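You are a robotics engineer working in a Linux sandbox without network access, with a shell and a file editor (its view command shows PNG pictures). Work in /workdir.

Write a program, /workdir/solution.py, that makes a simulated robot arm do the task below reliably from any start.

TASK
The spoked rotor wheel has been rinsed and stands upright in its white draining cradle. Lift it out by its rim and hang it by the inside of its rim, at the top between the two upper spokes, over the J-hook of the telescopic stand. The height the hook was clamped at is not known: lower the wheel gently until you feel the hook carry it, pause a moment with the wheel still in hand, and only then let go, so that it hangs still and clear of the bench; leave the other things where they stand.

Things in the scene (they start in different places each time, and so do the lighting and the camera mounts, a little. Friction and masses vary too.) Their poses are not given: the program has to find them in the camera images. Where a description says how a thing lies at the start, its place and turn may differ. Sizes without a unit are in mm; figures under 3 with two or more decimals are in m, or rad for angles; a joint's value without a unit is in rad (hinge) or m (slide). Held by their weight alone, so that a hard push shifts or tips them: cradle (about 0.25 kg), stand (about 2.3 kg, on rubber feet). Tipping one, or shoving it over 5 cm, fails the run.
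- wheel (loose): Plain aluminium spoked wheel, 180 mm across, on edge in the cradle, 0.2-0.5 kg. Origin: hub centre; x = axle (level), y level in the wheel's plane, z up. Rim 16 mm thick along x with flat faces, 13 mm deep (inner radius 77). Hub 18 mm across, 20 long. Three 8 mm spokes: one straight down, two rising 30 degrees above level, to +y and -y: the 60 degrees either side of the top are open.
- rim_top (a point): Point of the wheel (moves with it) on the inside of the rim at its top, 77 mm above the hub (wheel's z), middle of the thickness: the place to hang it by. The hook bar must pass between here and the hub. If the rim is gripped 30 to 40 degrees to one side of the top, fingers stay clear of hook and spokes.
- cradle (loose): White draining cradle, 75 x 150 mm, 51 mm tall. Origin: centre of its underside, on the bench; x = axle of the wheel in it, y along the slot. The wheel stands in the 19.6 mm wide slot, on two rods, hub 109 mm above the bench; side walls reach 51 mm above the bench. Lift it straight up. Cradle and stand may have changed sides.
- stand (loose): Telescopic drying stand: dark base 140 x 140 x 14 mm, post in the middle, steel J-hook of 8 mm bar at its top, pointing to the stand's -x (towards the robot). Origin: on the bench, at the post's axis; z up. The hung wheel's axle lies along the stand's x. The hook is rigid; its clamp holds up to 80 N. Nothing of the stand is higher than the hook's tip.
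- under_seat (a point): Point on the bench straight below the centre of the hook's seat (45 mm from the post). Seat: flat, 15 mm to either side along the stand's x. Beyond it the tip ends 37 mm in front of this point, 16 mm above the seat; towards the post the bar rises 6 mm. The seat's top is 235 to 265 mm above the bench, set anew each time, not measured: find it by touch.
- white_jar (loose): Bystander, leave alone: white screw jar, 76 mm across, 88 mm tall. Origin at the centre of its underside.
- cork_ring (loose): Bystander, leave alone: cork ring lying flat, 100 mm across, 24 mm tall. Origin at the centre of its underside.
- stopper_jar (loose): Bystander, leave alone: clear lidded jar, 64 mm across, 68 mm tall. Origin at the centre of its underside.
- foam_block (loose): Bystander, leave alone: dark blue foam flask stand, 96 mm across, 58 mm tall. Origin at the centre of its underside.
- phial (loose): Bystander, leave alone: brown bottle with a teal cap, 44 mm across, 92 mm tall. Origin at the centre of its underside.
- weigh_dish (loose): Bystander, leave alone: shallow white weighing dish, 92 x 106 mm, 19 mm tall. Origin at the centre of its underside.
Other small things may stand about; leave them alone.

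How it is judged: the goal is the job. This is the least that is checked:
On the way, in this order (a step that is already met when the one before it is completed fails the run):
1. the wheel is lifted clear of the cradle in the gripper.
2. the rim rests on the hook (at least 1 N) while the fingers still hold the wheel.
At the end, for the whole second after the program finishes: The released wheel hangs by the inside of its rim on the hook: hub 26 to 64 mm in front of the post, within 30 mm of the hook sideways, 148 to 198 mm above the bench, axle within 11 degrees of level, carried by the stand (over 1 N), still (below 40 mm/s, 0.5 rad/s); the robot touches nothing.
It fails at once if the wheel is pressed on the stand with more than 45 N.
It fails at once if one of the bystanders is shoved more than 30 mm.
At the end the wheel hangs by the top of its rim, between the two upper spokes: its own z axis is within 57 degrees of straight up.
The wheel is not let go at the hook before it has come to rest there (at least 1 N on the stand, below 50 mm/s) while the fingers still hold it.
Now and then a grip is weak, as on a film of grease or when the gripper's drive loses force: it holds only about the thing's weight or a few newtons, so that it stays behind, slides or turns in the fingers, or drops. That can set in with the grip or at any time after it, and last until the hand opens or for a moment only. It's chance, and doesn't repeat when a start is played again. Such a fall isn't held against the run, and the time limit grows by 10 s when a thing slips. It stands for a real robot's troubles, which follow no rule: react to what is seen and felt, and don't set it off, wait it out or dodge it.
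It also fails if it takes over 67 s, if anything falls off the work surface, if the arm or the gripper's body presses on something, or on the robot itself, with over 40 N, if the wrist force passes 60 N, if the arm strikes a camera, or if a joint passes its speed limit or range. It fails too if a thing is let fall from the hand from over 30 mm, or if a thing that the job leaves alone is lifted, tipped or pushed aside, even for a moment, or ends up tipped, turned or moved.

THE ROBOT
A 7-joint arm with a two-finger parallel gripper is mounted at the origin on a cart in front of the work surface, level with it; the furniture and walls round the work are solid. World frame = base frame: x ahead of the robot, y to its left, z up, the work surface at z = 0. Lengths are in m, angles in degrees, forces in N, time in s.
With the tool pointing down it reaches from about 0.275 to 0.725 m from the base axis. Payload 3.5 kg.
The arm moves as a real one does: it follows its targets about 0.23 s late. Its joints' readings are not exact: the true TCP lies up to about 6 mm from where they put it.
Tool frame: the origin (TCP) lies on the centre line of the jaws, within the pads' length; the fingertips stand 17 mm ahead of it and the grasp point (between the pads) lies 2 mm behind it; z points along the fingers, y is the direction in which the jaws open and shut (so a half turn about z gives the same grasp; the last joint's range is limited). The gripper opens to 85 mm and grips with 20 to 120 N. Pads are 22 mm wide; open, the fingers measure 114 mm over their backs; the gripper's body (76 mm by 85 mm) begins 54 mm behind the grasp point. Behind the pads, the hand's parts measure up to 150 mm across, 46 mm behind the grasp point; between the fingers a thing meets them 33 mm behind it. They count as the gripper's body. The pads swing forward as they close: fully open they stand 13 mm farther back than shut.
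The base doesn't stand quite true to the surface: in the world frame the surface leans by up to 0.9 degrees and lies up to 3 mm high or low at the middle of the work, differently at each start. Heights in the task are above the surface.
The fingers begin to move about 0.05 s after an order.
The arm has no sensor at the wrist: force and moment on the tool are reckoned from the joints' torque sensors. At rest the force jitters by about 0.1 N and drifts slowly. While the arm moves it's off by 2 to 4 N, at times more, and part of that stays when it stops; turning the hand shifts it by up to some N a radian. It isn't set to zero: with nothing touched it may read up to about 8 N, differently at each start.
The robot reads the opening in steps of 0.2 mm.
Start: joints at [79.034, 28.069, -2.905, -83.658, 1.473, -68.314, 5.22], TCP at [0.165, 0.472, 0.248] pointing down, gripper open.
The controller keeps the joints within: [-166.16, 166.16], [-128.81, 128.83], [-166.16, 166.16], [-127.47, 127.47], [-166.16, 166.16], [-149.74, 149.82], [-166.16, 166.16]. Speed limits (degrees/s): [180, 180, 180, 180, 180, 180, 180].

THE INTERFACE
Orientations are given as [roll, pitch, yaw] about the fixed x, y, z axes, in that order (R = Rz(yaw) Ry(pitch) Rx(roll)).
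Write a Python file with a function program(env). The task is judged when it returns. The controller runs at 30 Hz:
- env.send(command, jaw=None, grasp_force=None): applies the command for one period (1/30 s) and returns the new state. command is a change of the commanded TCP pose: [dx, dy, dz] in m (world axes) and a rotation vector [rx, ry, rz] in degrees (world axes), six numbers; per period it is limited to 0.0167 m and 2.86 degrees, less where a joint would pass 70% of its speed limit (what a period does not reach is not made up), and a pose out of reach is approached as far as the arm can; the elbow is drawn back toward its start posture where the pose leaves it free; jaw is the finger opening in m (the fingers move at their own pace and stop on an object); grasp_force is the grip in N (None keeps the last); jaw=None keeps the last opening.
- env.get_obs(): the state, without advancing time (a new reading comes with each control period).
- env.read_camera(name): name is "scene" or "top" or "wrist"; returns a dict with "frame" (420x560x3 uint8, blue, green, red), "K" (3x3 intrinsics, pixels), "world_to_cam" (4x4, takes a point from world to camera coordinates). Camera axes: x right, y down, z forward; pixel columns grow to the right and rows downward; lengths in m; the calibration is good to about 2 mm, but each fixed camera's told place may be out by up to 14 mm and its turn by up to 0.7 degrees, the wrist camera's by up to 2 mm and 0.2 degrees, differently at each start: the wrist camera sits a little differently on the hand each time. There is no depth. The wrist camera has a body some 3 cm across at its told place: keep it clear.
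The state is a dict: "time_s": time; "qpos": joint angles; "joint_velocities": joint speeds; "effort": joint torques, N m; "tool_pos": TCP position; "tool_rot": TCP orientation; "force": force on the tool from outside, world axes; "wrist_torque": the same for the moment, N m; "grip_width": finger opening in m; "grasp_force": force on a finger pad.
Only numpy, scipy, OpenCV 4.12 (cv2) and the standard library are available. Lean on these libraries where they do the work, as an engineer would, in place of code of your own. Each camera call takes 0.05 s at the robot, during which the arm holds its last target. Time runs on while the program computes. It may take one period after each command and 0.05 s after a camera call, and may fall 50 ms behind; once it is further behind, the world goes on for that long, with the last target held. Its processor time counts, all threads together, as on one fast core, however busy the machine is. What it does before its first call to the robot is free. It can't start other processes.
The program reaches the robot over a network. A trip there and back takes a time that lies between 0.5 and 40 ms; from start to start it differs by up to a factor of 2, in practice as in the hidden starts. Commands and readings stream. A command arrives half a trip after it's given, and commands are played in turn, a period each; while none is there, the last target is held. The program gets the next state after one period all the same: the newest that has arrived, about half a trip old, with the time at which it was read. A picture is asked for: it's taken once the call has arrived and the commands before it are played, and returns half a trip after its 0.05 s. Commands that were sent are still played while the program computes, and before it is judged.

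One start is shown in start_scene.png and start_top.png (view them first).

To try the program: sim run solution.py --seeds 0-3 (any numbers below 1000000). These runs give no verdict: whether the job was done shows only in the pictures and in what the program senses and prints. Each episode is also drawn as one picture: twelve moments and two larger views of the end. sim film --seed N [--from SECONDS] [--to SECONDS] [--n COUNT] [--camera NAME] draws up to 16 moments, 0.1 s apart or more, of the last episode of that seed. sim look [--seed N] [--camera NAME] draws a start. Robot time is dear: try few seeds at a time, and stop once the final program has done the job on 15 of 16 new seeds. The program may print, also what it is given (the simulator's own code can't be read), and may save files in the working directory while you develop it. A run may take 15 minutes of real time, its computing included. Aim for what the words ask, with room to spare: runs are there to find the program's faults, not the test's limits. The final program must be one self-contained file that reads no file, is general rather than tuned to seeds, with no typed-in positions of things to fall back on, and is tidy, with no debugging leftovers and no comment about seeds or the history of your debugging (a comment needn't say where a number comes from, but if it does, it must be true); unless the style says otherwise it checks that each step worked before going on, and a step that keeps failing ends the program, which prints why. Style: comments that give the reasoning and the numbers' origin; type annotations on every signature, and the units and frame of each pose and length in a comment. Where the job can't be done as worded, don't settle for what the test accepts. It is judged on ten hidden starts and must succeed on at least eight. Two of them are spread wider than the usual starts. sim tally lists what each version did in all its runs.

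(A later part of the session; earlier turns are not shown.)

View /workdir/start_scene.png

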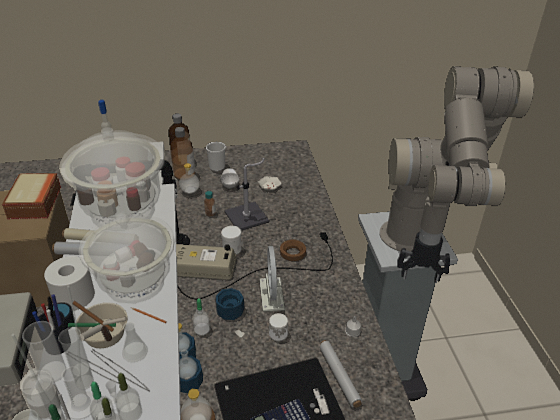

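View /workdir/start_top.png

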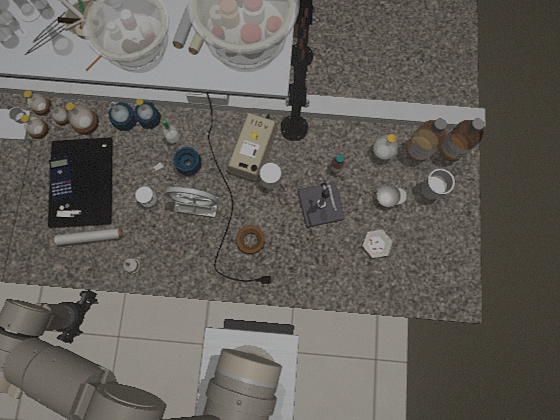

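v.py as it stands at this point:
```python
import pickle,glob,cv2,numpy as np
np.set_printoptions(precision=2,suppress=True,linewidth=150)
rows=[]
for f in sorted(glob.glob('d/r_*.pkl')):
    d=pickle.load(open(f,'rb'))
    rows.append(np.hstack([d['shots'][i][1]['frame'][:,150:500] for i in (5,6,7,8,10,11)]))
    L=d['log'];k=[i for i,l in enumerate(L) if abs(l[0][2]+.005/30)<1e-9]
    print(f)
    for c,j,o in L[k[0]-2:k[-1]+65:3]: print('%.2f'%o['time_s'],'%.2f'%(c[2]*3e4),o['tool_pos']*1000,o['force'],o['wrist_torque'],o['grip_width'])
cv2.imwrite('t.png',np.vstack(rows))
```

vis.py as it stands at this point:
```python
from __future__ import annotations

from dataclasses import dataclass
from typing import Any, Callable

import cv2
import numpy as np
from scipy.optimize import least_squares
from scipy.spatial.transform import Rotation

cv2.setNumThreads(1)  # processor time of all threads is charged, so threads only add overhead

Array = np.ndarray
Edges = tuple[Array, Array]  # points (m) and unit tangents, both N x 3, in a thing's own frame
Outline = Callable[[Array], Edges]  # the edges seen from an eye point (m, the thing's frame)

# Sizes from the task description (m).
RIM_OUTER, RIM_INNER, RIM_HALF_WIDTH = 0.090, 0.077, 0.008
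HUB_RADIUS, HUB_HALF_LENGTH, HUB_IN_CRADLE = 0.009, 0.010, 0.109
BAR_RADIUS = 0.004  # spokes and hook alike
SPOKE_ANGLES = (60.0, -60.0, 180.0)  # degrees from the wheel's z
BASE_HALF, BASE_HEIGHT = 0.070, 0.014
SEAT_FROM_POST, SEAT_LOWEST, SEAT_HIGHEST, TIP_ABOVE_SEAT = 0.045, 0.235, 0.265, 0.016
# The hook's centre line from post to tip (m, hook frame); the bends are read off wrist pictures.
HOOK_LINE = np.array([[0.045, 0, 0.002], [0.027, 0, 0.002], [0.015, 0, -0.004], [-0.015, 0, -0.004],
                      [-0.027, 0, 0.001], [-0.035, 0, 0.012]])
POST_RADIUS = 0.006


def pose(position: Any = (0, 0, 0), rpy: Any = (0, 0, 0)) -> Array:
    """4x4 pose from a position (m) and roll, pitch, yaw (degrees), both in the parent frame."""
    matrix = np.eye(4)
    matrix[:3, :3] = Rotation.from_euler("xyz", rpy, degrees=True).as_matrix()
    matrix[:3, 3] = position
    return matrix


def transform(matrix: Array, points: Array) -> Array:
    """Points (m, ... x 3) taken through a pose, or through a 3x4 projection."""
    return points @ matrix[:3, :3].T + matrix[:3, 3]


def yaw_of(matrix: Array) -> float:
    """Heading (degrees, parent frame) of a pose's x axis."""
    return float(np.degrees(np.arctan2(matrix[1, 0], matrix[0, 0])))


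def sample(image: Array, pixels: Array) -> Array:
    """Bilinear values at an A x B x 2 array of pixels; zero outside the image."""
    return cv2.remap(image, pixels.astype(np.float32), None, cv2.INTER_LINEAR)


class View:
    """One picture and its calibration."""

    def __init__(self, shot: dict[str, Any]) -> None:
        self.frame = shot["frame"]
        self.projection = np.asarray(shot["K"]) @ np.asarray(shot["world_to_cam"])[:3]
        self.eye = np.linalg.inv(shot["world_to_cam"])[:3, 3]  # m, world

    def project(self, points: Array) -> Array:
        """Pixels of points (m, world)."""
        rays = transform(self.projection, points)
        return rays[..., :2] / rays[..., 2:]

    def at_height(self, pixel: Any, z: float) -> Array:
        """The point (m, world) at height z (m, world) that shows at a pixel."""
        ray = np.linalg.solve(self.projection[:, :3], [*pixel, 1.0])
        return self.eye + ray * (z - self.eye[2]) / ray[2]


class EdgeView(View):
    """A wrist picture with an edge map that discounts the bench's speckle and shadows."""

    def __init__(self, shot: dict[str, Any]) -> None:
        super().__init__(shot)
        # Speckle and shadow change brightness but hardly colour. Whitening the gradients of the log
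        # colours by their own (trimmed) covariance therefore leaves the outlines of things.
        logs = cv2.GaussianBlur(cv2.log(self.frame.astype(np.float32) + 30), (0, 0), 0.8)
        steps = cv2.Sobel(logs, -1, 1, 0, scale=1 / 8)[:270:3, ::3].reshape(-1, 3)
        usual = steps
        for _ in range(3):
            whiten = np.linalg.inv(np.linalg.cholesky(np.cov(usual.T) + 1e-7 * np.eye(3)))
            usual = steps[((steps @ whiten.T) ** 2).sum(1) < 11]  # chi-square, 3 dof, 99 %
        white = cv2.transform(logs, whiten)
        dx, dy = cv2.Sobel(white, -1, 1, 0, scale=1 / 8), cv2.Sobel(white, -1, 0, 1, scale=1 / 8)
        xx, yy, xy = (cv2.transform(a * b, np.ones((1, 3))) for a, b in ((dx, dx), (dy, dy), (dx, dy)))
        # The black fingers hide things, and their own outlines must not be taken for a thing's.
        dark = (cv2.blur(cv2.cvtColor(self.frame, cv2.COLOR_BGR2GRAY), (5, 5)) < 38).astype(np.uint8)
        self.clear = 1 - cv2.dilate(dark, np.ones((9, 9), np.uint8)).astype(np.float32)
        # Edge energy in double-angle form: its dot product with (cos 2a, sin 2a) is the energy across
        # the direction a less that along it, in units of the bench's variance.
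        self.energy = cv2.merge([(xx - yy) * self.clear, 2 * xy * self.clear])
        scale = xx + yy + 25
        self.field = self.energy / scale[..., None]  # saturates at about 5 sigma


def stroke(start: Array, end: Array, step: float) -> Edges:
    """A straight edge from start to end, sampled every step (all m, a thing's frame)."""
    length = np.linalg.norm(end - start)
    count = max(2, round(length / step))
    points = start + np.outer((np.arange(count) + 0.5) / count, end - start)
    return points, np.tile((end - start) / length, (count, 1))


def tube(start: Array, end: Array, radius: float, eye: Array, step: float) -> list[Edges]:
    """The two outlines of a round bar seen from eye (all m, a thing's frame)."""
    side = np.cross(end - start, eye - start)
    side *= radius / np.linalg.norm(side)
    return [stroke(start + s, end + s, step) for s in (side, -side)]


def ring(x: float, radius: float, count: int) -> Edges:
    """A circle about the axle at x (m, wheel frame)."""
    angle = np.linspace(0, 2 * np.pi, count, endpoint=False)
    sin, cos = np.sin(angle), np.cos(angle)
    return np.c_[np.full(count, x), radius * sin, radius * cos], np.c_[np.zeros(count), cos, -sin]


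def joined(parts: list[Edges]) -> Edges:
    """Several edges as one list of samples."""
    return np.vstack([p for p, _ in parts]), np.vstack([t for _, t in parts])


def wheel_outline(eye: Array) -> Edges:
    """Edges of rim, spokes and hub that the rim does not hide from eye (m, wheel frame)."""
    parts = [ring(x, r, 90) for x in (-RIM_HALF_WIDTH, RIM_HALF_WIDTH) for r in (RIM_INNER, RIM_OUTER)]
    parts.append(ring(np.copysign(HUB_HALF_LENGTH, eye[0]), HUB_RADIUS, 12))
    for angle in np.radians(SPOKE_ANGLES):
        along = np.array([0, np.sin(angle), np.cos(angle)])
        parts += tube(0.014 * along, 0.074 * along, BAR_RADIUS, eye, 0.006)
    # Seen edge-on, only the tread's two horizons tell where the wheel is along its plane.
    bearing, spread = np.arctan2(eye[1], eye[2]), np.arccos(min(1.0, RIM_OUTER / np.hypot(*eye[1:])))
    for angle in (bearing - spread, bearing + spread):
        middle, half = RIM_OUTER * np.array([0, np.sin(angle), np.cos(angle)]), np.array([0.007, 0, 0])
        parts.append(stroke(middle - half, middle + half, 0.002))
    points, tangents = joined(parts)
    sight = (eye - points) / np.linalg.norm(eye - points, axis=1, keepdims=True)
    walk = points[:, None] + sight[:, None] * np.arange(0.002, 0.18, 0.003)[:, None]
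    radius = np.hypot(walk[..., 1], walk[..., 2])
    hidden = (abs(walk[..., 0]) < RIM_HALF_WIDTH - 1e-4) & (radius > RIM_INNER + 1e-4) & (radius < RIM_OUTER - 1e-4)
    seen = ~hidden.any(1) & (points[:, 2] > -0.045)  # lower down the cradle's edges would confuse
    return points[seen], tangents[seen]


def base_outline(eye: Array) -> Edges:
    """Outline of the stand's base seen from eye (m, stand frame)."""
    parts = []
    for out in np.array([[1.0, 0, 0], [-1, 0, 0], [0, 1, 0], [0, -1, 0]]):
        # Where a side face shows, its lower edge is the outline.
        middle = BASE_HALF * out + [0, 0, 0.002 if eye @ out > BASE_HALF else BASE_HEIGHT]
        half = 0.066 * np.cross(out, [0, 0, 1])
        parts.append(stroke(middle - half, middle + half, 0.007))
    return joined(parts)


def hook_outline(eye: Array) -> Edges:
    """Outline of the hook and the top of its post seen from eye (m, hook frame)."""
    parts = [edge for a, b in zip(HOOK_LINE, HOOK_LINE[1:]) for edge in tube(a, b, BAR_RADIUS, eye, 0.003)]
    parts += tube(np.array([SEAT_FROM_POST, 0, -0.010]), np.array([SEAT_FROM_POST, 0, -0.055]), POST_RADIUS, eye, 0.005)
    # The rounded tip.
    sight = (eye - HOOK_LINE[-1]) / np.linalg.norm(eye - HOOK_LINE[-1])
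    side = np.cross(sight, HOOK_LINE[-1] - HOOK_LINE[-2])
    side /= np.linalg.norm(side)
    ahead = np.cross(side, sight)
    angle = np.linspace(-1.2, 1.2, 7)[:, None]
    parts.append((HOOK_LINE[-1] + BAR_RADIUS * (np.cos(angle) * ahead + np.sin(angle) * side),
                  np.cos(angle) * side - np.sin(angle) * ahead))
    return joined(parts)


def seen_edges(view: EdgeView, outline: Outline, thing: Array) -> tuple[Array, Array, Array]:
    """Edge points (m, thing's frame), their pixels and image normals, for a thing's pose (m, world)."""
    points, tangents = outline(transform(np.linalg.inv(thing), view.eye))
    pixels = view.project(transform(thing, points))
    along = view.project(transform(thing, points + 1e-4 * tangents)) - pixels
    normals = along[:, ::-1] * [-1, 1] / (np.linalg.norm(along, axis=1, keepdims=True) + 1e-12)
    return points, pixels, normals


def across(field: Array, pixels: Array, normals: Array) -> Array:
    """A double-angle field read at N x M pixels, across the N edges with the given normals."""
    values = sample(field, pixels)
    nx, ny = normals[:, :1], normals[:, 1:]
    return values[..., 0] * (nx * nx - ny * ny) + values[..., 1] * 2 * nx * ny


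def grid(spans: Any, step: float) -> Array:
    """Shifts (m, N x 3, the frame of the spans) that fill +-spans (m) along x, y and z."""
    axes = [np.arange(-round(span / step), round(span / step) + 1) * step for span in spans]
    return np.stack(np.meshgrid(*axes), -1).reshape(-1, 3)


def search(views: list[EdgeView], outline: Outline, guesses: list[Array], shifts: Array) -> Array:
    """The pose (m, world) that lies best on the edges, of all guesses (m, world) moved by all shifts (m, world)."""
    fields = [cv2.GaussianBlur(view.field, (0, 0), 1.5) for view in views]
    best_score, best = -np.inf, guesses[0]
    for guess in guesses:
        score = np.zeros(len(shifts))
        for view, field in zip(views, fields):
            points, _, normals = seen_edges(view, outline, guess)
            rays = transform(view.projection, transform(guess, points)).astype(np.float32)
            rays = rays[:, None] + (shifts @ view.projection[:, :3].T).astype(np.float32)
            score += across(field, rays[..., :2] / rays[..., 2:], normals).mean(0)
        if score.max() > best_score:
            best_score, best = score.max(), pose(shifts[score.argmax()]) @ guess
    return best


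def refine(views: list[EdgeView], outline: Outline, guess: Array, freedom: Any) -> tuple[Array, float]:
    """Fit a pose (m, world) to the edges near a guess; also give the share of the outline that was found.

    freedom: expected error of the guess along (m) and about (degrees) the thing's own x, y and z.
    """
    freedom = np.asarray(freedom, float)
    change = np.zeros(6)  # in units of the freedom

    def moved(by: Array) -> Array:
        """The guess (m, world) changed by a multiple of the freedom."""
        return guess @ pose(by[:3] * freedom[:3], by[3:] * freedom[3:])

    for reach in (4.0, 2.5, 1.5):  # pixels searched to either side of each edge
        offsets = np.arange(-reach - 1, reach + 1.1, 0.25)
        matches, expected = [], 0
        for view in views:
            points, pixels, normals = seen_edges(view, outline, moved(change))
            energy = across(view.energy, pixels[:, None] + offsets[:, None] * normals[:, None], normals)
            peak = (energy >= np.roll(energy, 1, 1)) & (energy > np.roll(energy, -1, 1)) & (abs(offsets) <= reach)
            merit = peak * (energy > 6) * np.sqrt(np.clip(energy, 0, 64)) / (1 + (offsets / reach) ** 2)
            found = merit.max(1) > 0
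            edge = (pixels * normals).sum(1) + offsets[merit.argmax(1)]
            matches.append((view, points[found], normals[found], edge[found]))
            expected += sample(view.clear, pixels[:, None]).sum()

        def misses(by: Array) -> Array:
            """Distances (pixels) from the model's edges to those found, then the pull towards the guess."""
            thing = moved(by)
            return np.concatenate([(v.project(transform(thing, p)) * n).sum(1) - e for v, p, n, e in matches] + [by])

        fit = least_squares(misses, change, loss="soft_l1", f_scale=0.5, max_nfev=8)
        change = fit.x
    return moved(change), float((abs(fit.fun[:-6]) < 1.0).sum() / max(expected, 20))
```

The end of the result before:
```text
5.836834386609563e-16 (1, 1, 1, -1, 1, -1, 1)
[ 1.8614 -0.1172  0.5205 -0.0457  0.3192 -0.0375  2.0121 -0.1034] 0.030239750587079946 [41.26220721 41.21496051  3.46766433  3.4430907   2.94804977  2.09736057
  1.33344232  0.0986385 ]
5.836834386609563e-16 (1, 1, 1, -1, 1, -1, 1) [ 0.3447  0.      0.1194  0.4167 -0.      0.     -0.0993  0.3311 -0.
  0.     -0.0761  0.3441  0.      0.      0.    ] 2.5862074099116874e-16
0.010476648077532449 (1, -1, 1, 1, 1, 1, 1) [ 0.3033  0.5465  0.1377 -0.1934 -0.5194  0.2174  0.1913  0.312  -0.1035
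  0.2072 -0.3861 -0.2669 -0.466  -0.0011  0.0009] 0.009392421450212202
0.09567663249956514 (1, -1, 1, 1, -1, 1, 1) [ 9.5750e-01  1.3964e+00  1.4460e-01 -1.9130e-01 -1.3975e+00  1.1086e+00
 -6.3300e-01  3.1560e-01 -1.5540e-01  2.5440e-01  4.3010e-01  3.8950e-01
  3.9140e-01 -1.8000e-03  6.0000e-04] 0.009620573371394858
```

```bash
cd /workdir; cat > v.py <<'E'
from vis import *
exec(open('dbg.py').read())
import pickle,glob,time
np.set_printoptions(precision=1,suppress=True)
tp=lambda o:pose(o['tool_pos'],o['tool_rot'])
def pr(n,T,q): print(n,T[:3,3]*1000,Rotation.from_matrix(T[:3,:3]).as_euler('xyz',degrees=True),round(q,2))
for f,h in zip(sorted(glob.glob('d/r_*.pkl')),[(48.2,0,65.6),(48.3,0,66.1),(48.7,-.2,66.6),(47.6,-.2,66.8)]):
    d=pickle.load(open(f,'rb'));S=d['shots']
    hold=pose(np.array(h)/1000,(180,0,90));v=EdgeView(S[5][1]);T=tp(S[5][2]);W=T@hold
    W=search([v],wheel_outline,[W],grid((.004,0,0),.0005)@W[:3,:3].T)
    W,q=refine([v],wheel_outline,W,(.002,0,0,0,1.5,1));hold=np.linalg.inv(T)@W;pr('cal',hold,q)
    for i in range(5,10):
        t=time.process_time()
        v=EdgeView(S[i][1]);T=tp(S[i][2]);W=T@hold
        W=search([v],wheel_outline,[W],(grid((0,.06,.03),.002)-[0,0,.016])@W[:3,:3].T);a=(np.linalg.inv(T@hold)@W)[:3,3]*1000
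        W,q=refine([v],wheel_outline,W,(0,.002,.002,0,0,0));print('   ',a,(np.linalg.inv(T@hold)@W)[:3,3]*1000,round(q,2),round(time.process_time()-t,2))
    F=np.array([l[2]['force'] for l in d['log'] if S[7][2]['time_s']<l[2]['time_s']<S[8][2]['time_s']]);print('thread',(F-F[0]).min(0),(F-F[0]).max(0))
    print([ (round(l[2]['grip_width']*1000,1),round(l[2]['grasp_force'])) for l in d['log'] if l[1]==0][::2])
E
OMP_NUM_THREADS=1 OPENBLAS_NUM_THREADS=1 python3 v.py
```

```text
cal [48.2 -2.9 65.6] [180.   -0.6  90.7] 0.38
    [ 0.  0. -2.] [ 0.  -0.7 -2.2] 0.42 0.13
    [ 0. -2. -4.] [ 0.  -1.5 -2.9] 0.43 0.09
    [ 0.  0. -2.] [ 0.  -1.1 -2.1] 0.45 0.05
    [ 0.  0. -2.] [ 0.  -1.3 -2.5] 0.4 0.07
    [-0.  0. -2.] [-0.  -0.8 -2.3] 0.42 0.08
thread [-0.4 -1.6 -1.1] [3.1 2.5 1.2]
[(50.0, 0), (46.5, 0), (36.7, 0), (26.7, 0), (16.8, 0), (14.3, 98), (14.3, 98), (14.3, 98), (14.3, 98), (14.3, 98), (14.3, 98), (14.3, 98)]
cal [48.3 -1.3 66.1] [180.    0.1  90.4] 0.32
    [0. 0. 0.] [-0.  -0.7  0. ] 0.35 0.07
    [-0.  0.  0.] [ 0.  -1.1 -0.6] 0.32 0.07
    [ 0. -2.  0.] [ 0.  -1.2 -0.1] 0.39 0.06
    [-0.  0. -0.] [-0.  -1.4 -0.5] 0.32 0.06
    [0. 0. 0.] [ 0.  -0.4  0.1] 0.36 0.07
thread [-3.8 -2.  -1.5] [0.1 1.5 2.2]
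[(50.0, 0), (45.3, 0), (35.5, 0), (25.6, 0), (15.6, 19), (14.3, 98), (14.3, 98), (14.3, 98), (14.3, 98), (14.3, 98), (14.3, 98), (14.3, 98)]
cal [48.7 -1.5 66.6] [180.   -0.3  90.1] 0.3
    [ 0. -0.  0.] [0.  0.1 0. ] 0.3 0.09
    [ 0. -0.  0.] [-0.  -0.3 -0.3] 0.36 0.09
    [0. 0. 0.] [-0.  -0.4 -0.3] 0.34 0.08
    [ 0. -0.  0.] [ 0.  -0.4 -0.2] 0.31 0.06
    [0. 0. 0.] [0.  0.3 0.2] 0.3 0.06
thread [-2.  -0.5 -0.2] [1.8 2.8 3.1]
[(50.0, 0), (46.5, 0), (36.7, 0), (26.7, 0), (16.8, 0), (14.1, 98), (14.1, 98), (14.1, 98), (14.1, 98), (14.1, 98), (14.1, 98), (14.1, 98)]
cal [47.6 -1.  66.8] [180.   -0.3  90.3] 0.5
    [ 0. -2. -2.] [ 0.  -1.7 -2.6] 0.5 0.09
    [-0. -2. -4.] [ 0.  -2.2 -2.9] 0.47 0.07
    [ 0. -2. -4.] [ 0.  -2.1 -3. ] 0.45 0.07
    [ 0. -2. -4.] [ 0.  -2.2 -2.6] 0.48 0.07
    [-0. -2. -2.] [ 0.  -1.3 -2.2] 0.4 0.08
thread [-2.3 -0.2 -1.3] [0.5 2.6 1.1]
[(50.0, 0), (45.3, 0), (35.5, 0), (25.6, 0), (15.6, 15), (14.3, 98), (14.3, 98), (14.3, 98), (14.3, 98), (14.3, 98), (14.3, 98), (14.3, 98)]
```

```bash
cd /workdir; cat > head.py <<'E'
"""Lift the spoked wheel out of its cradle and hang it on the stand's hook.

The top camera says roughly where cradle and stand are. The wrist camera then looks at each from two
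places, and models of wheel, base and hook are fitted to the edges it sees. The wheel is gripped 35
degrees beside its top, threaded over the hook and lowered until the force says the hook carries it.
The wrist camera watches the wheel in the fingers on the way: after a slip it is set down, in the
cradle or on the hook, and gripped afresh.

Poses are 4x4 matrices. Lengths are in m, angles in degrees, forces in N, times in s. Frames:
  world   the robot's base, z up
  tool    the TCP: z along the fingers, y across the jaws, the wrist camera on the +x side
  wheel   the hub: x along the axle, z to the top
  cradle  the centre of its underside, x along the axle
  stand   the post's foot on the bench, the hook pointing to -x
  hook    the middle of the seat's top, axes as the stand's
"""
E
cat > act.py <<'E'


def tilt_free(thing: Array) -> Array:
    """A pose (m, world) with its roll and pitch taken out."""
    return pose(thing[:3, 3], (0, 0, yaw_of(thing)))


def wrist_centre(tool: Array) -> Array:
    """Where the wrist's axes meet (m, world axes, from the shoulder) for a tool pose (m, world)."""
    return tool[:3, 3] - WRIST_TO_TCP * tool[:3, 2] - [0, 0, SHOULDER_HEIGHT]


def within_reach(tool: Array) -> Array:
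    """A tool pose (m, world), drawn level towards the base if it would straighten the elbow."""
    wrist = wrist_centre(tool)
    share = min(1.0, np.sqrt(ARM_REACH ** 2 - wrist[2] ** 2) / np.hypot(*wrist[:2]))
    return pose((*(share - 1) * wrist[:2], 0)) @ tool


class Failure(Exception):
    """A step has failed for good."""


class Slip(Exception):
    """The wheel has moved in the fingers or left them."""


class Arm:
    """Smooth, guarded motion on top of the incremental command interface."""

    def __init__(self, env: Any) -> None:
        self.env = env
        self.state = env.get_obs()
        self.target = self.tool  # the commanded TCP pose (m, world)
        self.holding = False

    @property
    def tool(self) -> Array:
        """The measured TCP pose (m, world)."""
        return pose(self.state["tool_pos"], self.state["tool_rot"])

    @property
    def force(self) -> Array:
        """The force on the tool (N, world), offset included."""
        return np.array(self.state["force"])

    def step(self, shift: Any = (0, 0, 0), turn: Any = (0, 0, 0), jaw: float | None = None) -> None:
        """One period: shift (m, world) and turn (rotation vector, degrees, world) the target; jaw in m."""
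        self.state = self.env.send(np.r_[shift, turn].astype(float), jaw=jaw, grasp_force=GRIP_FORCE)
        self.target = pose(shift) @ self.target
        self.target[:3, :3] = Rotation.from_rotvec(turn, degrees=True).as_matrix() @ self.target[:3, :3]
        if self.holding and self.state["grip_width"] < RIM_HALF_WIDTH:
            self.holding = False
            raise Slip("the fingers have closed on nothing")

    def wait(self, seconds: float, jaw: float | None = None) -> None:
        """Hold the target for a while; jaw is an opening in m."""
        for _ in range(round(seconds * RATE)):
            self.step(jaw=jaw)

    def move(self, goal: Array, speed: float = 0.4, guard: float = 20.0, jaw: float | None = None) -> None:
        """Go straight to goal (m, world) at up to speed (m/s); give up if guard (N) opposes the motion."""
        shift = goal[:3, 3] - self.target[:3, 3]
        turn = Rotation.from_matrix(goal[:3, :3] @ self.target[:3, :3].T).as_rotvec(degrees=True)
        # A half-cosine profile peaks at pi/2 times its mean speed; 75 degrees/s is under the command limit.
        seconds = max(0.3, np.pi / 2 * max(np.linalg.norm(shift) / speed, np.linalg.norm(turn) / 75))
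        heading, free = shift / (np.linalg.norm(shift) + 1e-9), self.force
        for share in np.diff(-np.cos(np.linspace(0, np.pi, int(np.ceil(seconds * RATE)) + 1))) / 2:
            self.step(share * shift, share * turn, jaw)
            if (free - self.force) @ heading > guard:
                self.move(pose(-0.01 * heading) @ self.tool, speed=0.3, guard=np.inf)
                raise Blocked("the arm met something on its way")

    def lift(self, height: float, speed: float) -> None:
        """Go straight up by height (m, world z) at up to speed (m/s)."""
        self.move(pose((0, 0, height)) @ self.target, speed)

    def trim(self, goal: Array) -> None:
        """From near rest, take out the few mm by which the arm misses goal (m, world)."""
        self.target = self.tool
        self.move(goal, speed=0.05)

    def lower_by_touch(self, floor: float, speed: float) -> bool:
        """Sink at speed (m/s) until something bears the load (True) or the TCP is down to floor (m, world z)."""
        # The reading's offset changes with the motion, so the zero is taken during the descent itself.
        readings: list[float] = []
        while self.target[2, 3] > floor:
            for _ in range(2 if readings else 6):
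                self.step((0, 0, -speed / RATE))
                readings.append(self.force[2])
            free = np.median(readings[-2 * RATE:])
            if readings[-1] - free > TOUCH_FORCE:
                # On a real contact the force goes on rising as the lagging arm catches up; noise does not.
                self.wait(0.3)
                if self.force[2] - free > CARRY_FORCE:
                    return True
        return False

    def shoot(self) -> dict[str, Any]:
        """A wrist picture, with the state brought up to the same moment."""
        shot = self.env.read_camera("wrist")
        self.state = self.env.get_obs()
        return shot

    def look_from(self, tool: Array) -> EdgeView:
        """The wrist picture from a tool pose (m, world), or from the nearest within reach."""
        self.move(within_reach(tool))
        self.wait(CATCH_UP)
        return EdgeView(self.shoot())


class Job:
    """The steps of the task, and what is known about the scene."""

    def __init__(self, env: Any) -> None:
        self.arm = Arm(env)
        self.cradles, self.stands = survey(View(env.read_camera("top")))
        self.side = min((1, -1), key=self.strain)  # 1: the rim is gripped on its -y side, -1: on its +y side
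        self.hook = np.eye(4)  # m, world
        self.home = np.eye(4)  # the wheel standing upright in its cradle (m, world)
        self.gripped = np.eye(4)  # the wheel as the fingers closed on it (m, tool frame)
        self.apparent = np.eye(4)  # the same as the edge-on wrist picture shows it (m, tool frame)
        self.slid = np.zeros(3)  # how far the hub has moved in the fingers since (m, frame of self.gripped)
        self.over_hook = False  # whether the hook passes through the wheel

    def hand_at(self, thing: Array, place: Any) -> Array:
        """Tool pose (m, world) pointing down a thing's z, jaws along its x; place in m, thing's frame, for side 1."""
        x, y, z = place
        return thing @ pose((x, self.side * y, z), (180, 0, 90 * self.side))

    def strain(self, side: int) -> float:
        """How far gripping on a side goes into the margins of reach and of the last joint (0: not at all)."""
        worst = 0.0
        for thing, x, z in ((self.cradles[0], 0.0, 0.24), (self.stands[0], -SEAT_FROM_POST, 0.29)):
            tcp = transform(thing, np.array([x, side * GRIP_PLACE[1], z]))
            # With the tool down, the last joint makes up the difference between the arm's bearing and the tool's yaw.
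            last_joint = abs(np.degrees(np.arctan2(tcp[1], tcp[0])) - yaw_of(thing) - 90 * side)
            worst = max(worst, (last_joint - 140) / 25, (np.linalg.norm(tcp) - ARM_REACH + 0.02) / 0.03)
        return worst

    def hub_to(self, thing: Array, place: Any) -> Array:
        """Tool pose (m, world) that puts the held wheel's hub at place (m, thing's frame), axle along its x."""
        return thing @ pose(np.subtract(place, self.slid)) @ np.linalg.inv(self.gripped)

    def find_hook(self) -> None:
        """Measure the hook's pose, first through the base, which is the easier to pick out."""
        for guess in self.stands:
            # One view from the side and one from straight above give the hook's height as well.
            views = [self.arm.look_from(self.hand_at(guess, (-0.04, y, CLEAR_HEIGHT))) for y in (0.06, -0.075)]
            base = search(views, base_outline, [guess @ pose(rpy=(0, 0, a)) for a in range(-9, 10, 3)], SURVEY_ERRORS)
            base, base_found = refine(views, base_outline, base, (0.01, 0.01, 0.005, 0.3, 0.3, 3))
            hook = tilt_free(base) @ pose((-SEAT_FROM_POST, 0, (SEAT_LOWEST + SEAT_HIGHEST) / 2))
            hook = search(views, hook_outline, [hook], grid((0.008, 0.008, 0.028), 0.002))
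            hook, hook_found = refine(views, hook_outline, hook, (0.005, 0.005, 0.005, 0.3, 0.3, 0.3))
            if base_found > 0.5 and hook_found > 0.45:
                self.hook = tilt_free(hook)
                self.report(f"hook seen at {np.round(hook[:3, 3], 3)} m, {hook_found:.0%} of its outline")
                return
        raise Failure("the stand and its hook were not found")

    def find_wheel(self, guesses: list[Array], spins: Any) -> Array:
        """The pose (m, world) of the wheel near one of guesses (m, world), turned about its axle by one of spins."""
        for guess in guesses:
            self.rise_to(CLEAR_HEIGHT)
            # From in front the face and spokes show; from above, the axle's place and heading.
            views = [self.arm.look_from(self.hand_at(guess, place))
                     for place in ((-0.14 + 0.02 * self.side, -0.035, CLEAR_HEIGHT - HUB_IN_CRADLE),
                                   (-0.01 * self.side, -0.048, 0.16))]
            wheel = search(views, wheel_outline, [guess @ pose(rpy=(0, 0, a)) for a in range(-12, 13, 3)], SURVEY_ERRORS)
            wheel, _ = refine(views, wheel_outline, wheel, (0.01, 0.01, 0.005, 0, 1, 3))
            wheel = search(views[:1], wheel_outline, [wheel @ pose(rpy=(a, 0, 0)) for a in spins], np.zeros((1, 3)))
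            wheel, found = refine(views, wheel_outline, wheel, (0.005, 0.005, 0.005, 2, 1, 1))
            if found > 0.35:
                self.home = tilt_free(wheel)
                self.report(f"wheel seen at {np.round(wheel[:3, 3], 3)} m, {found:.0%} of its outline")
                return wheel
        raise Failure("no wheel was found standing in the cradle")

    def rise_to(self, height: float) -> None:
        """Raise the TCP to height (m, world z) if it is lower."""
        gap = height - self.arm.target[2, 3]
        if gap > 0.005:
            self.arm.move(within_reach(pose((0, 0, gap)) @ self.arm.target), 0.25)

    def close_on(self, wheel: Array) -> None:
        """Come down on the rim of a wheel (m, world) and grip it."""
        arm, grip = self.arm, self.hand_at(wheel, GRIP_PLACE)
        arm.move(within_reach(grip @ pose((0, 0, -0.05))), 0.25, jaw=JAW_OPEN)
        arm.move(grip, 0.12, guard=10)
        arm.wait(CATCH_UP + 0.2)
        arm.trim(grip)
        arm.wait(0.2)
        arm.wait(0.5, jaw=0.0)
        if abs(arm.state["grip_width"] - 2 * RIM_HALF_WIDTH) > 0.005:
            raise Slip("the fingers did not close on the rim")
        arm.holding = True

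    def take_from_cradle(self, wheel: Array) -> None:
        """Grip the wheel (m, world) and lift it clear of the cradle."""
        arm = self.arm
        # A wheel that a slip has turned is gripped with the hand leaning likewise, as far as the arm
        # reaches, so that it comes upright again with the hand.
        spin = Rotation.from_matrix((np.linalg.inv(self.home) @ wheel)[:3, :3]).as_euler("xyz", degrees=True)[0]
        leans = [self.home @ pose(rpy=(a, 0, 0)) for a in np.linspace(spin, 0, 8) if 5 < abs(a) < 36]
        wheel = next((lean for lean in leans if np.linalg.norm(
            wrist_centre(pose((0, 0, 0.06)) @ self.hand_at(lean, GRIP_PLACE))) < ARM_REACH), self.home)
        self.close_on(wheel)
        # The pads have centred the rim, so this picture shows the camera's own error across the jaws. Along
        # the wheel's plane it is less exact than the two views before, and serves only to compare with.
        view = EdgeView(arm.shoot())
        wheel = search([view], wheel_outline, [wheel], grid((0.005, 0, 0), 0.0005) @ wheel[:3, :3].T)
        wheel, _ = refine([view], wheel_outline, wheel, (0.002, 0, 0, 0, 0.5, 0.5))
        self.gripped = self.apparent = np.linalg.inv(arm.tool) @ wheel
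        self.apparent = self.gripped @ pose(self.shift_in_hand(view, (0, 0.004, 0.004)))
        self.slid = np.zeros(3)
        arm.lift(0.014, 0.05)  # still in the slot, where a wheel that stays behind comes to no harm
        self.check_hold()
        arm.lift(0.036, 0.12)  # the walls reach 32 mm up the rim
        self.rise_to(arm.target[2, 3] + 0.055)

    def shift_in_hand(self, view: EdgeView, spans: Any) -> Array:
        """How far the hub has moved since the grip, searched over +-spans (both m, frame of self.gripped)."""
        before = self.arm.tool @ self.apparent
        shifts = grid(spans, 0.002)
        shifts = shifts[shifts[:, 2] < 0.017]  # any higher and the rim would be in the palm
        wheel = search([view], wheel_outline, [before], shifts @ before[:3, :3].T)
        wheel, _ = refine([view], wheel_outline, wheel, (0, 0.002, 0.002, 0, 0, 0))
        return transform(np.linalg.inv(before), wheel[:3, 3])

    def follow_hold(self) -> tuple[EdgeView, float]:
        """Bring self.slid up to date; give the picture and how far (m) the hub has moved since the last look."""
        self.arm.wait(CATCH_UP)
        view = EdgeView(self.arm.shoot())
        shift = self.shift_in_hand(view, (0, 0.07, 0.044))
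        moved = float(np.linalg.norm(shift - self.slid))
        if moved > 0.0025:  # a wheel that has not moved reads up to about 1.5 mm
            self.slid = shift
        return view, moved

    def check_hold(self) -> EdgeView:
        """Make sure that the wheel sits in the fingers as before; give the picture."""
        view, moved = self.follow_hold()
        if moved > SLIP_LIMIT:
            raise Slip(f"the wheel has moved {1000 * moved:.0f} mm in the fingers")
        return view

    def carry(self, hub: Array, axes: Array) -> None:
        """Carry the hub to a point (m, world), axle as in axes (a pose, world), round the front of the hook."""
        start = transform(np.linalg.inv(self.hook), (self.arm.target @ self.gripped)[:3, 3])
        end = transform(np.linalg.inv(self.hook), hub)
        if max(start[0], end[0]) > FRONT + 0.01:
            beside = np.copysign(RIM_OUTER + 0.045, start[1] + end[1])
            height = self.home[2, 3] + CARRY_LIFT - self.hook[2, 3]
            self.arm.move(within_reach(self.hub_to(self.hook, (FRONT, beside, height))), 0.35)
        self.arm.move(within_reach(self.hub_to(pose(hub, (0, 0, yaw_of(axes))), (0, 0, 0))), 0.35)

    def thread(self) -> None:
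        """Bring the wheel before the hook and pass it over the tip to above the seat."""
        arm = self.arm
        front = transform(self.hook, np.array([FRONT, 0, THREAD_HEIGHT]))
        self.carry(np.array([*front[:2], max(front[2], self.home[2, 3] + CARRY_LIFT)]), self.hook)
        arm.move(self.hub_to(self.hook, (FRONT, 0, THREAD_HEIGHT)), 0.15)
        view = self.check_hold()
        # Seen again with the arm nearly as it will stand at the seat, the joints' errors cancel.
        hook, found = refine([view], hook_outline, self.hook, (0.001, 0.002, 0.0003, 0, 0, 0))
        if found > 0.4:
            self.hook = hook
        # About 6 N at the hook would begin to tip the stand (2.3 kg, 70 mm to its edge, 250 mm up).
        try:
            self.over_hook = True
            arm.move(self.hub_to(self.hook, (0, 0, THREAD_HEIGHT)), 0.1, guard=7)
        except Blocked:
            arm.move(self.hub_to(self.hook, (FRONT, 0, THREAD_HEIGHT)), 0.1)
            self.over_hook = False
            raise
        self.check_hold()

    def seat(self) -> None:
        """Lower the wheel until the hook is felt to carry it, and pause there."""
        arm = self.arm
        hover = self.hub_to(self.hook, (0, 0, -RIM_INNER + 0.007))  # the seat is seen to about 3 mm
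        arm.move(hover, 0.06, guard=8)
        self.check_hold()
        # The hub must be straight under the hook: each mm aside leaves a swing of about 0.11 rad/s.
        arm.trim(self.hub_to(self.hook, (0, 0, -RIM_INNER + 0.007)))
        felt = arm.lower_by_touch(hover[2, 3] - 0.017, TOUCH_SPEED)
        self.check_hold()
        if not felt:
            raise Blocked("the hook was not felt where it was seen")
        arm.wait(0.3)
        self.report("the hook carries the wheel")

    def rest_on_hook(self) -> None:
        """Set a wheel that has slipped down on the hook, as near centred as the fingers leave room for."""
        arm = self.arm
        self.follow_hold()
        hub = transform(np.linalg.inv(self.hook), (arm.tool @ self.gripped @ pose(self.slid))[:3, 3])
        # The TCP stays 28 mm from the bar, so that the fingers cannot land on it.
        aside = -self.side * max(0.0, 0.028 + self.side * transform(
            np.linalg.inv(self.hook), self.hub_to(self.hook, (0, 0, 0))[:3, 3])[1])
        contact = BAR_RADIUS * -1 - np.sqrt((RIM_INNER - BAR_RADIUS) ** 2 - aside ** 2)  # the hub's height
        arm.move(self.hub_to(self.hook, (0, aside, max(hub[2], contact))), 0.05)
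        floor = self.hub_to(self.hook, (0, aside, contact))[2, 3] - 0.006
        arm.lower_by_touch(floor, 2 * TOUCH_SPEED)
        arm.wait(0.5)

    def put_back(self) -> None:
        """Stand a wheel that has slipped in its cradle again."""
        arm = self.arm
        self.follow_hold()
        hub = transform(np.linalg.inv(self.home), (arm.tool @ self.gripped @ pose(self.slid))[:3, 3])
        if hub[2] > 0.03:  # out of the slot, which leaves under 2 mm on either side of the rim
            self.carry(self.home[:3, 3] + [0, 0, CARRY_LIFT], self.home)
            for aside in (0.0, 0.002, -0.002):
                arm.move(self.hub_to(self.home, (aside, 0, 0.045)), 0.12, guard=10)
                arm.wait(CATCH_UP)
                self.follow_hold()
                arm.trim(self.hub_to(self.home, (aside, 0, 0.040)))
                if not arm.lower_by_touch(arm.target[2, 3] - 0.018, 3 * TOUCH_SPEED):
                    break
            else:
                raise Failure("the wheel does not go back into the cradle's slot")
            arm.move(pose((0, 0, -0.014)) @ arm.target, 0.05, guard=10)
            depth = 0.013
        else:
            depth = max(hub[2], 0.014) + 0.002  # at least back down the trial lift
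        arm.lower_by_touch(arm.target[2, 3] - depth, 3 * TOUCH_SPEED)
        arm.wait(CATCH_UP)

    def let_go(self) -> None:
        """Open the fingers gently and draw them back off the rim."""
        arm = self.arm
        arm.holding = False
        for jaw in np.linspace(max(arm.state["grip_width"], 0.004), JAW_OPEN, 18):
            arm.step(jaw=jaw)
        arm.wait(0.15)
        arm.move(arm.target @ pose((0, 0, -0.035)), 0.12)
        arm.move(within_reach(pose((0, 0, 0.04)) @ arm.target), 0.15)

    def watch(self) -> tuple[Array, float]:
        """The hanging wheel's pose at rest (m, world) and the amplitude of its hub's swing (m, hook's y)."""
        arm, hanging = self.arm, self.hook @ pose((0, 0, -RIM_INNER))
        arm.move(within_reach(self.hand_at(hanging, (0, GRIP_PLACE[1], 0.145))), 0.15)
        arm.wait(0.2)
        shots = []
        for _ in range(4):  # a quarter of the swing's period (about 0.8 s) apart
            shots.append(arm.shoot())
            arm.wait(0.1)
        hubs, shares = [], []
        for shot in shots:
            views = [EdgeView(shot)]
            wheel = search(views, wheel_outline, [hanging], grid((0.02, 0.04, 0.004), 0.002) @ hanging[:3, :3].T)
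            wheel, found = refine(views, wheel_outline, wheel, (0.002, 0.003, 0.001, 0, 0.5, 2))
            hubs.append(transform(np.linalg.inv(hanging), wheel[:3, 3]))
            shares.append(found)
        if np.median(shares) < 0.3:
            raise Failure("the wheel is not to be seen on the hook")
        along, swing = np.median(hubs, 0)[0], np.sqrt(2) * np.std(hubs, 0)[1]
        self.report(f"the wheel hangs {1000 * (SEAT_FROM_POST - along):.0f} mm before the post, "
                    f"swinging {1000 * swing:.1f} mm")
        return hanging @ pose((along, 0, 0)), float(swing)

    def report(self, news: str) -> None:
        """Print a line with the time."""
        print(f"{self.arm.state['time_s']:5.1f} s: {news}")

    def attempt(self, wheel: Array) -> bool:
        """Grip the wheel (m, world), hang it and let go; False if it had to be set down or was lost on the way."""
        try:
            if self.over_hook:
                self.close_on(wheel)
                self.follow_hold()
                self.arm.lift(0.007, 0.04)
            else:
                self.take_from_cradle(wheel)
                self.thread()
            self.seat()
            seated = True
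        except (Slip, Blocked) as trouble:
            self.report(str(trouble))
            seated = False
            try:
                if self.arm.holding:
                    self.rest_on_hook() if self.over_hook else self.put_back()
            except Slip as loss:
                self.report(str(loss))
        self.let_go()
        return seated

    def run(self) -> None:
        """Do the task, gripping the wheel afresh after a slip."""
        arm = self.arm
        # A yaw of 0 on the way makes the hand take the turn that the last joint's range allows.
        start = arm.target[:3, 3]
        arm.move(pose((*start[:2], CLEAR_HEIGHT), (180, 0, yaw_of(arm.target) if self.side > 0 else 0)), 0.3)
        self.find_hook()
        wheel = self.find_wheel([cradle @ pose((0, 0, HUB_IN_CRADLE)) for cradle in self.cradles], (0,))
        for _ in range(4):
            seated = self.attempt(wheel)
            if not self.over_hook:
                wheel = self.find_wheel([self.home], self.side * np.arange(-70, 41, 5))
                continue
            wheel, swing = self.watch()
            while STILL < swing < 2 * STILL and seated and arm.state["time_s"] < TIME_LIMIT - 15:
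                wheel, swing = self.watch()
            if seated and swing <= STILL:
                self.report("done")
                return
            if arm.state["time_s"] > TIME_LIMIT - 12:
                raise Failure("the wheel is on the hook, but no time is left to seat it again")
        raise Failure("the wheel could not be hung in four tries")


def program(env: Any) -> None:
    """Hang the wheel on the hook, or print why that could not be done."""
    try:
        Job(env).run()
    except (Failure, Blocked) as reason:
        print(f"stopped: {reason}")
E
python3 - <<'E'
s=open('act.py').read()
s=s.replace('''class Slip(Exception):''','''class Blocked(Exception):
    """A motion met something unexpected, or missed what it expected."""


class Slip(Exception):''')
s=s.replace("contact = BAR_RADIUS * -1 - ","contact = -BAR_RADIUS - ")
s=s.replace("SURVEY_ERRORS","grid(SURVEY_ERROR, 0.004)")
open('act.py','w').write(s)
v=open('vis.py').read()
v=v.replace("from dataclasses import dataclass\n","")
v=v.replace("POST_RADIUS = 0.006\n",'''POST_RADIUS = 0.006  # m, likewise

# The arm. Its lengths (m) come from a fit of TCP positions to joint readings; the reach, from
# shoulder to wrist centre, is a little short of the straight arm.
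RATE = 30  # control periods a second
SHOULDER_HEIGHT, WRIST_TO_TCP, ARM_REACH = 0.345, 0.344, 0.745
CATCH_UP = 0.3  # s: the arm follows 0.23 s late, and the network adds to that
TIME_LIMIT = 67.0  # s

# The plan.
SURVEY_ERROR = (0.048, 0.048, 0)  # m, world: the top camera may be out by 14 mm and by 0.7 degrees at 1.6 m
CLEAR_HEIGHT = 0.335  # m, TCP in the world: the fingertips pass over 30 mm above the highest hook tip
GRIP_PLACE = (0, -0.048, 0.063)  # m, TCP in the wheel frame: 35 degrees beside the top, the rim deep in the pads
JAW_OPEN = 0.048  # m: 16 mm to spare on each side of the rim
GRIP_FORCE = 120.0  # N: the weight, 48 mm aside, tries to turn the rim in the pads, and aluminium can take it
CARRY_LIFT = 0.105  # m above the wheel's place in the cradle: the rim passes 30 mm over the tallest bystander
FRONT = -0.070  # m, hub's x in the hook frame: the rim stands 25 mm before the tip
THREAD_HEIGHT = -RIM_INNER + TIP_ABOVE_SEAT + 0.014  # m, hub's z in the hook frame: the rim clears the tip by 14 mm
TOUCH_SPEED = 0.004  # m/s: at the 10 N/mm or so measured on the hook, the arm's lag then adds under 10 N
TOUCH_FORCE = 2.5  # N: about twice what the reading wanders during a slow descent
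CARRY_FORCE = 5.0  # N: the weight of the heaviest wheel
SLIP_LIMIT = 0.005  # m that the hub may move in the fingers
STILL = 0.003  # m of swing at the hub: 0.33 rad/s, where 0.5 is allowed
''')
v=v.replace('''dark = (cv2.blur(cv2.cvtColor(self.frame, cv2.COLOR_BGR2GRAY), (5, 5)) < 38).astype(np.uint8)''','''grey = cv2.blur(cv2.cvtColor(self.frame, cv2.COLOR_BGR2GRAY), (5, 5))
        dark = (grey < 0.28 * np.median(grey[:270:3, ::3])).astype(np.uint8)''')
open('vis.py','w').write(v)
E
cat head.py vis.py coarse.py act.py > solution.py; cat solution.py rec.py > dev.py; mkdir -p old; mv d/r_* old/; time sim run dev.py --seeds 4-11
```

```text
seed 4: ran (24.71 s, 1.59 s of it while the program computed)
  peaks (forces smoothed over 0.04 s; joint_speed as a share of its limit): {'wrist_N': 7.57, 'joint_speed': 0.37}
  printed:
    /workdir/d/r_1799223030756_1516.pkl
      4.5 s: hook seen at [0.58  0.233 0.263] m, 86% of its outline
      7.7 s: wheel seen at [ 0.541 -0.238  0.111] m, 59% of its outline
     20.4 s: the hook carries the wheel
     23.2 s: the wheel hangs 45 mm before the post, swinging 0.9 mm
     23.2 s: done
seed 5: ran (26.2 s, 1.92 s of it while the program computed)
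  peaks (forces smoothed over 0.04 s; joint_speed as a share of its limit): {'wrist_N': 9.57, 'joint_speed': 0.4}
  printed:
    /workdir/d/r_1799223030755_1520.pkl
      5.7 s: hook seen at [ 0.536 -0.187  0.236] m, 89% of its outline
      8.8 s: wheel seen at [0.585 0.259 0.112] m, 60% of its outline
     21.9 s: the hook carries the wheel
     24.7 s: the wheel hangs 44 mm before the post, swinging 1.1 mm
     24.7 s: done
seed 6: ran (25.25 s, 1.57 s of it while the program computed)
  peaks (forces smoothed over 0.04 s; joint_speed as a share of its limit): {'wrist_N': 7.75, 'joint_speed': 0.34}
  printed:
    /workdir/d/r_1799223030755_1518.pkl
      4.1 s: hook seen at [0.548 0.253 0.261] m, 80% of its outline
      7.5 s: wheel seen at [ 0.431 -0.293  0.113] m, 59% of its outline
     20.9 s: the hook carries the wheel
     23.6 s: the wheel hangs 45 mm before the post, swinging 0.2 mm
     23.6 s: done
seed 7: ran (26.44 s, 1.77 s of it while the program computed)
  peaks (forces smoothed over 0.04 s; joint_speed as a share of its limit): {'wrist_N': 10.17, 'joint_speed': 0.47}
  printed:
    /workdir/d/r_1799223030894_1522.pkl
      5.3 s: hook seen at [ 0.437 -0.212  0.248] m, 86% of its outline
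      8.6 s: wheel seen at [0.547 0.229 0.114] m, 58% of its outline
     22.1 s: the hook carries the wheel
     24.9 s: the wheel hangs 43 mm before the post, swinging 0.9 mm
     24.9 s: done
seed 8: ran (27.13 s, 2.06 s of it while the program computed)
  peaks (forces smoothed over 0.04 s; joint_speed as a share of its limit): {'wrist_N': 8.75, 'joint_speed': 0.38}
  printed:
    /workdir/d/r_1799223107640_1550.pkl
      5.7 s: hook seen at [ 0.515 -0.172  0.252] m, 84% of its outline
      9.3 s: wheel seen at [0.595 0.318 0.107] m, 67% of its outline
     22.7 s: the hook carries the wheel
     25.5 s: the wheel hangs 45 mm before the post, swinging 0.6 mm
     25.5 s: done
seed 9: ran (27.3 s, 1.86 s of it while the program computed)
  peaks (forces smoothed over 0.04 s; joint_speed as a share of its limit): {'wrist_N': 8.66, 'joint_speed': 0.4}
  printed:
    /workdir/d/r_1799223108405_1553.pkl
      5.9 s: hook seen at [ 0.577 -0.228  0.243] m, 87% of its outline
      9.5 s: wheel seen at [0.543 0.253 0.106] m, 66% of its outline
     22.9 s: the hook carries the wheel
     25.6 s: the wheel hangs 45 mm before the post, swinging 0.9 mm
     25.6 s: done
seed 10: ran (26.98 s, 2.12 s of it while the program computed)
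  peaks (forces smoothed over 0.04 s; joint_speed as a share of its limit): {'wrist_N': 8.7, 'joint_speed': 0.47}
  printed:
    /workdir/d/r_1799223113529_1566.pkl
      5.9 s: hook seen at [0.508 0.283 0.251] m, 86% of its outline
      9.8 s: wheel seen at [ 0.664 -0.291  0.11 ] m, 69% of its outline
     22.6 s: the hook carries the wheel
     25.4 s: the wheel hangs 45 mm before the post, swinging 0.5 mm
     25.4 s: done
seed 11: ran (26.13 s, 1.72 s of it while the program computed)
  peaks (forces smoothed over 0.04 s; joint_speed as a share of its limit): {'wrist_N': 10.79, 'joint_speed': 0.45}
  printed:
    /workdir/d/r_1799223113299_1569.pkl
      5.2 s: hook seen at [ 0.516 -0.129  0.247] m, 89% of its outline
      8.5 s: wheel seen at [0.533 0.328 0.104] m, 70% of its outline
     21.7 s: the hook carries the wheel
     24.5 s: the wheel hangs 43 mm before the post, swinging 1.2 mm
     24.5 s: done
seed 4 drawn, picture: /workdir/pics/film_28_4.png
seed 5 drawn, picture: /workdir/pics/film_28_5.png
seed 6 drawn, picture: /workdir/pics/film_28_6.png
seed 7 drawn, picture: /workdir/pics/film_28_7.png
seed 8 drawn, picture: /workdir/pics/film_28_8.png
seed 9 drawn, picture: /workdir/pics/film_28_9.png
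seed 10 drawn, picture: /workdir/pics/film_28_10.png
seed 11 drawn, picture: /workdir/pics/film_28_11.png
8 run

real	3m10.779s
user	0m0.054s
sys	0m0.017s
```

View /workdir/pics/film_28_10.png

```bash
cd /workdir; cat > weak.py <<'E'


_program=program
def program(env):
    import pickle,time,os
    log=[];shots=[];st=dict(t0=None,done=False,weak=False)
    class E:
        def send(s,c,jaw=None,grasp_force=None):
            t=log[-1][2]['time_s'] if log else 0
            if jaw==0 and st['t0'] is None: st['t0']=t
            if jaw and st['t0'] is not None: st['done']=True
            if st['t0'] is not None and not st['done']:
                if ONSET<=t-st['t0']<ONSET+LEN:
                    if not st['weak']: print('   weak at',t)
                    jaw=GAP;st['weak']=True
                elif st['weak']: jaw=0;st['weak']=False
            o=env.send(c,jaw=jaw,grasp_force=grasp_force);log.append((np.array(c),jaw,o));return o
        def get_obs(s): return env.get_obs()
        def read_camera(s,n):
            c=env.read_camera(n);shots.append((n,c,env.get_obs()));return c
    name='/workdir/d/w_%d_%d.pkl'%(time.time()*1000,os.getpid())
    print(name)
    try: _program(E())
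    finally:
        pickle.dump(dict(log=log,shots=shots),open(name,'wb'))
        print([(round(l[2]['grip_width']*1000,1),round(l[2]['grasp_force'],1)) for l in log if l[1]==GAP][:40:2])
E
cat > w.sh <<'E'
# name seed onset len gap
(cat solution.py weak.py; echo "ONSET,LEN,GAP=$3,$4,$5") > w_$1.py; sim run w_$1.py --seeds $2 > w_$1.txt 2>&1; cat w_$1.txt
E
sh w.sh A 4 0 99 0.0159; sh w.sh B 5 3.5 0.3 0.0158
```

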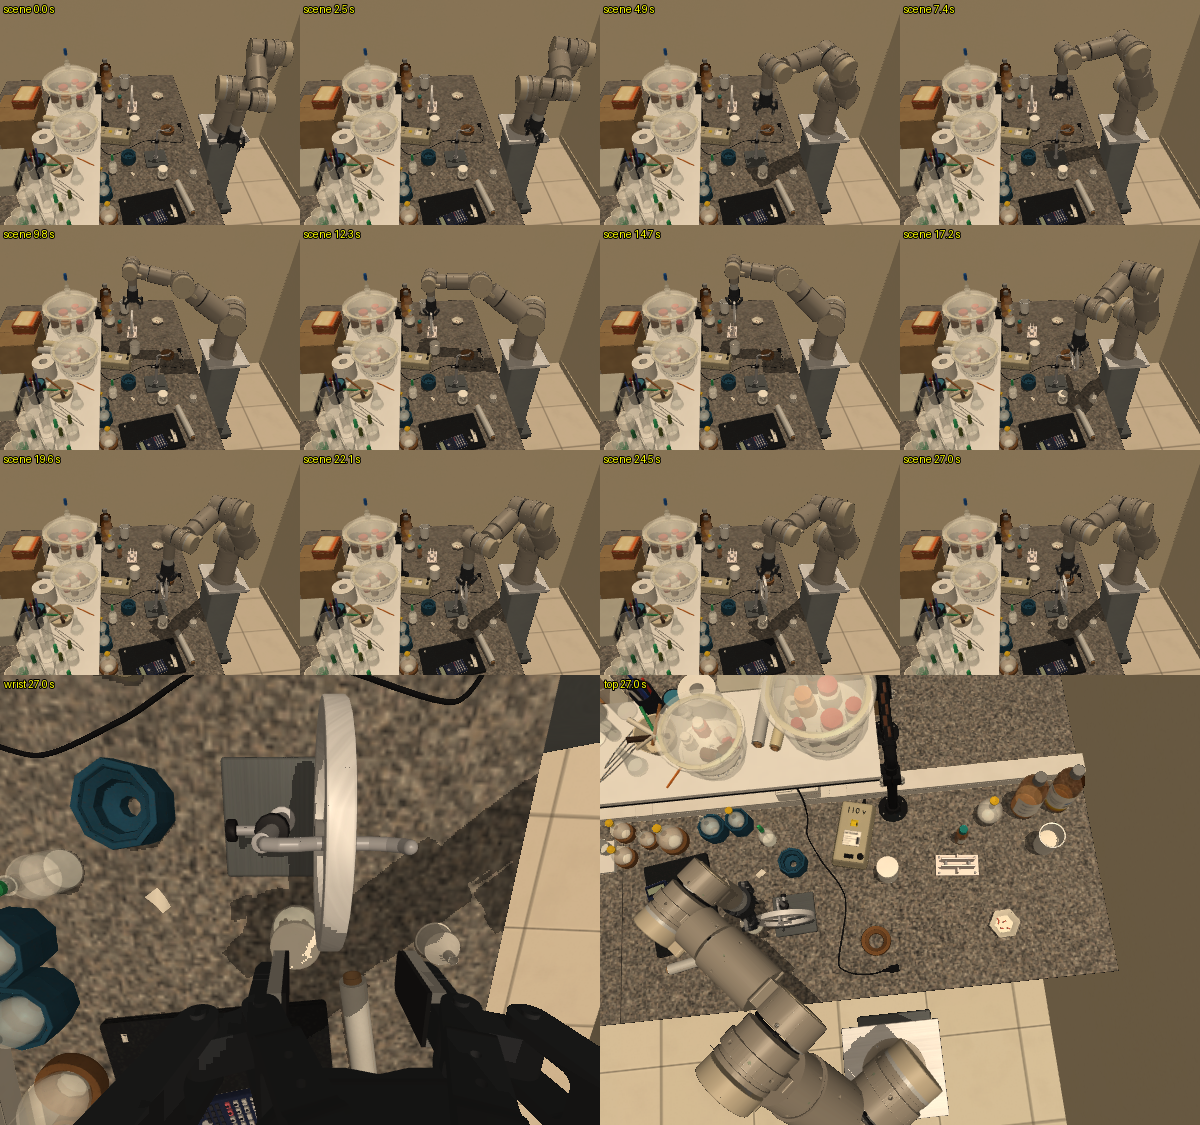

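```text
seed 4: ran (33.26 s, 1.52 s of it while the program computed)
  peaks (forces smoothed over 0.04 s; joint_speed as a share of its limit): {'wrist_N': 15.02, 'joint_speed': 0.37}
  printed:
    /workdir/d/w_1799223235482_1664.pkl
      4.2 s: hook seen at [0.58  0.233 0.263] m, 86% of its outline
      7.3 s: wheel seen at [ 0.541 -0.238  0.11 ] m, 59% of its outline
       weak at 9.475
     10.9 s: the wheel has moved 14 mm in the fingers
     16.1 s: wheel seen at [ 0.54  -0.24   0.111] m, 60% of its outline
     28.8 s: the hook carries the wheel
     31.6 s: the wheel hangs 44 mm before the post, swinging 0.4 mm
     31.6 s: done
    [(48.0, 0.0), (43.3, 0.0), (33.5, 0.0), (23.4, 0.0), (16.1, 0.2), (15.9, 3.0), (15.9, 3.0), (15.9, 3.0), (15.9, 3.0), (15.9, 3.0), (15.9, 2.8), (15.9, 2.7), (15.9, 2.9), (15.9, 2.7), (15.9, 2.7), (15.9, 2.6), (15.9, 2.9), (15.9, 2.7), (15.9, 2.7), (15.9, 2.6)]
seed 4 drawn, picture: /workdir/pics/film_29_4.png
1 run
seed 5: ran (45.35 s, 1.95 s of it while the program computed)
  peaks (forces smoothed over 0.04 s; joint_speed as a share of its limit): {'wrist_N': 16.07, 'joint_speed': 0.42}
  printed:
    /workdir/d/w_1799223321412_1688.pkl
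      5.4 s: hook seen at [ 0.536 -0.187  0.236] m, 89% of its outline
      8.5 s: wheel seen at [0.585 0.259 0.112] m, 58% of its outline
       weak at 14.075
     15.7 s: the wheel has moved 8 mm in the fingers
     27.5 s: wheel seen at [0.585 0.26  0.111] m, 60% of its outline
     40.8 s: the hook carries the wheel
     43.6 s: the wheel hangs 44 mm before the post, swinging 1.8 mm
     43.6 s: done
    [(14.3, 117.3), (15.8, 20.3), (15.8, 10.5), (15.8, 10.5), (15.8, 10.5)]
seed 5 drawn, picture: /workdir/pics/film_30_5.png
1 run
```

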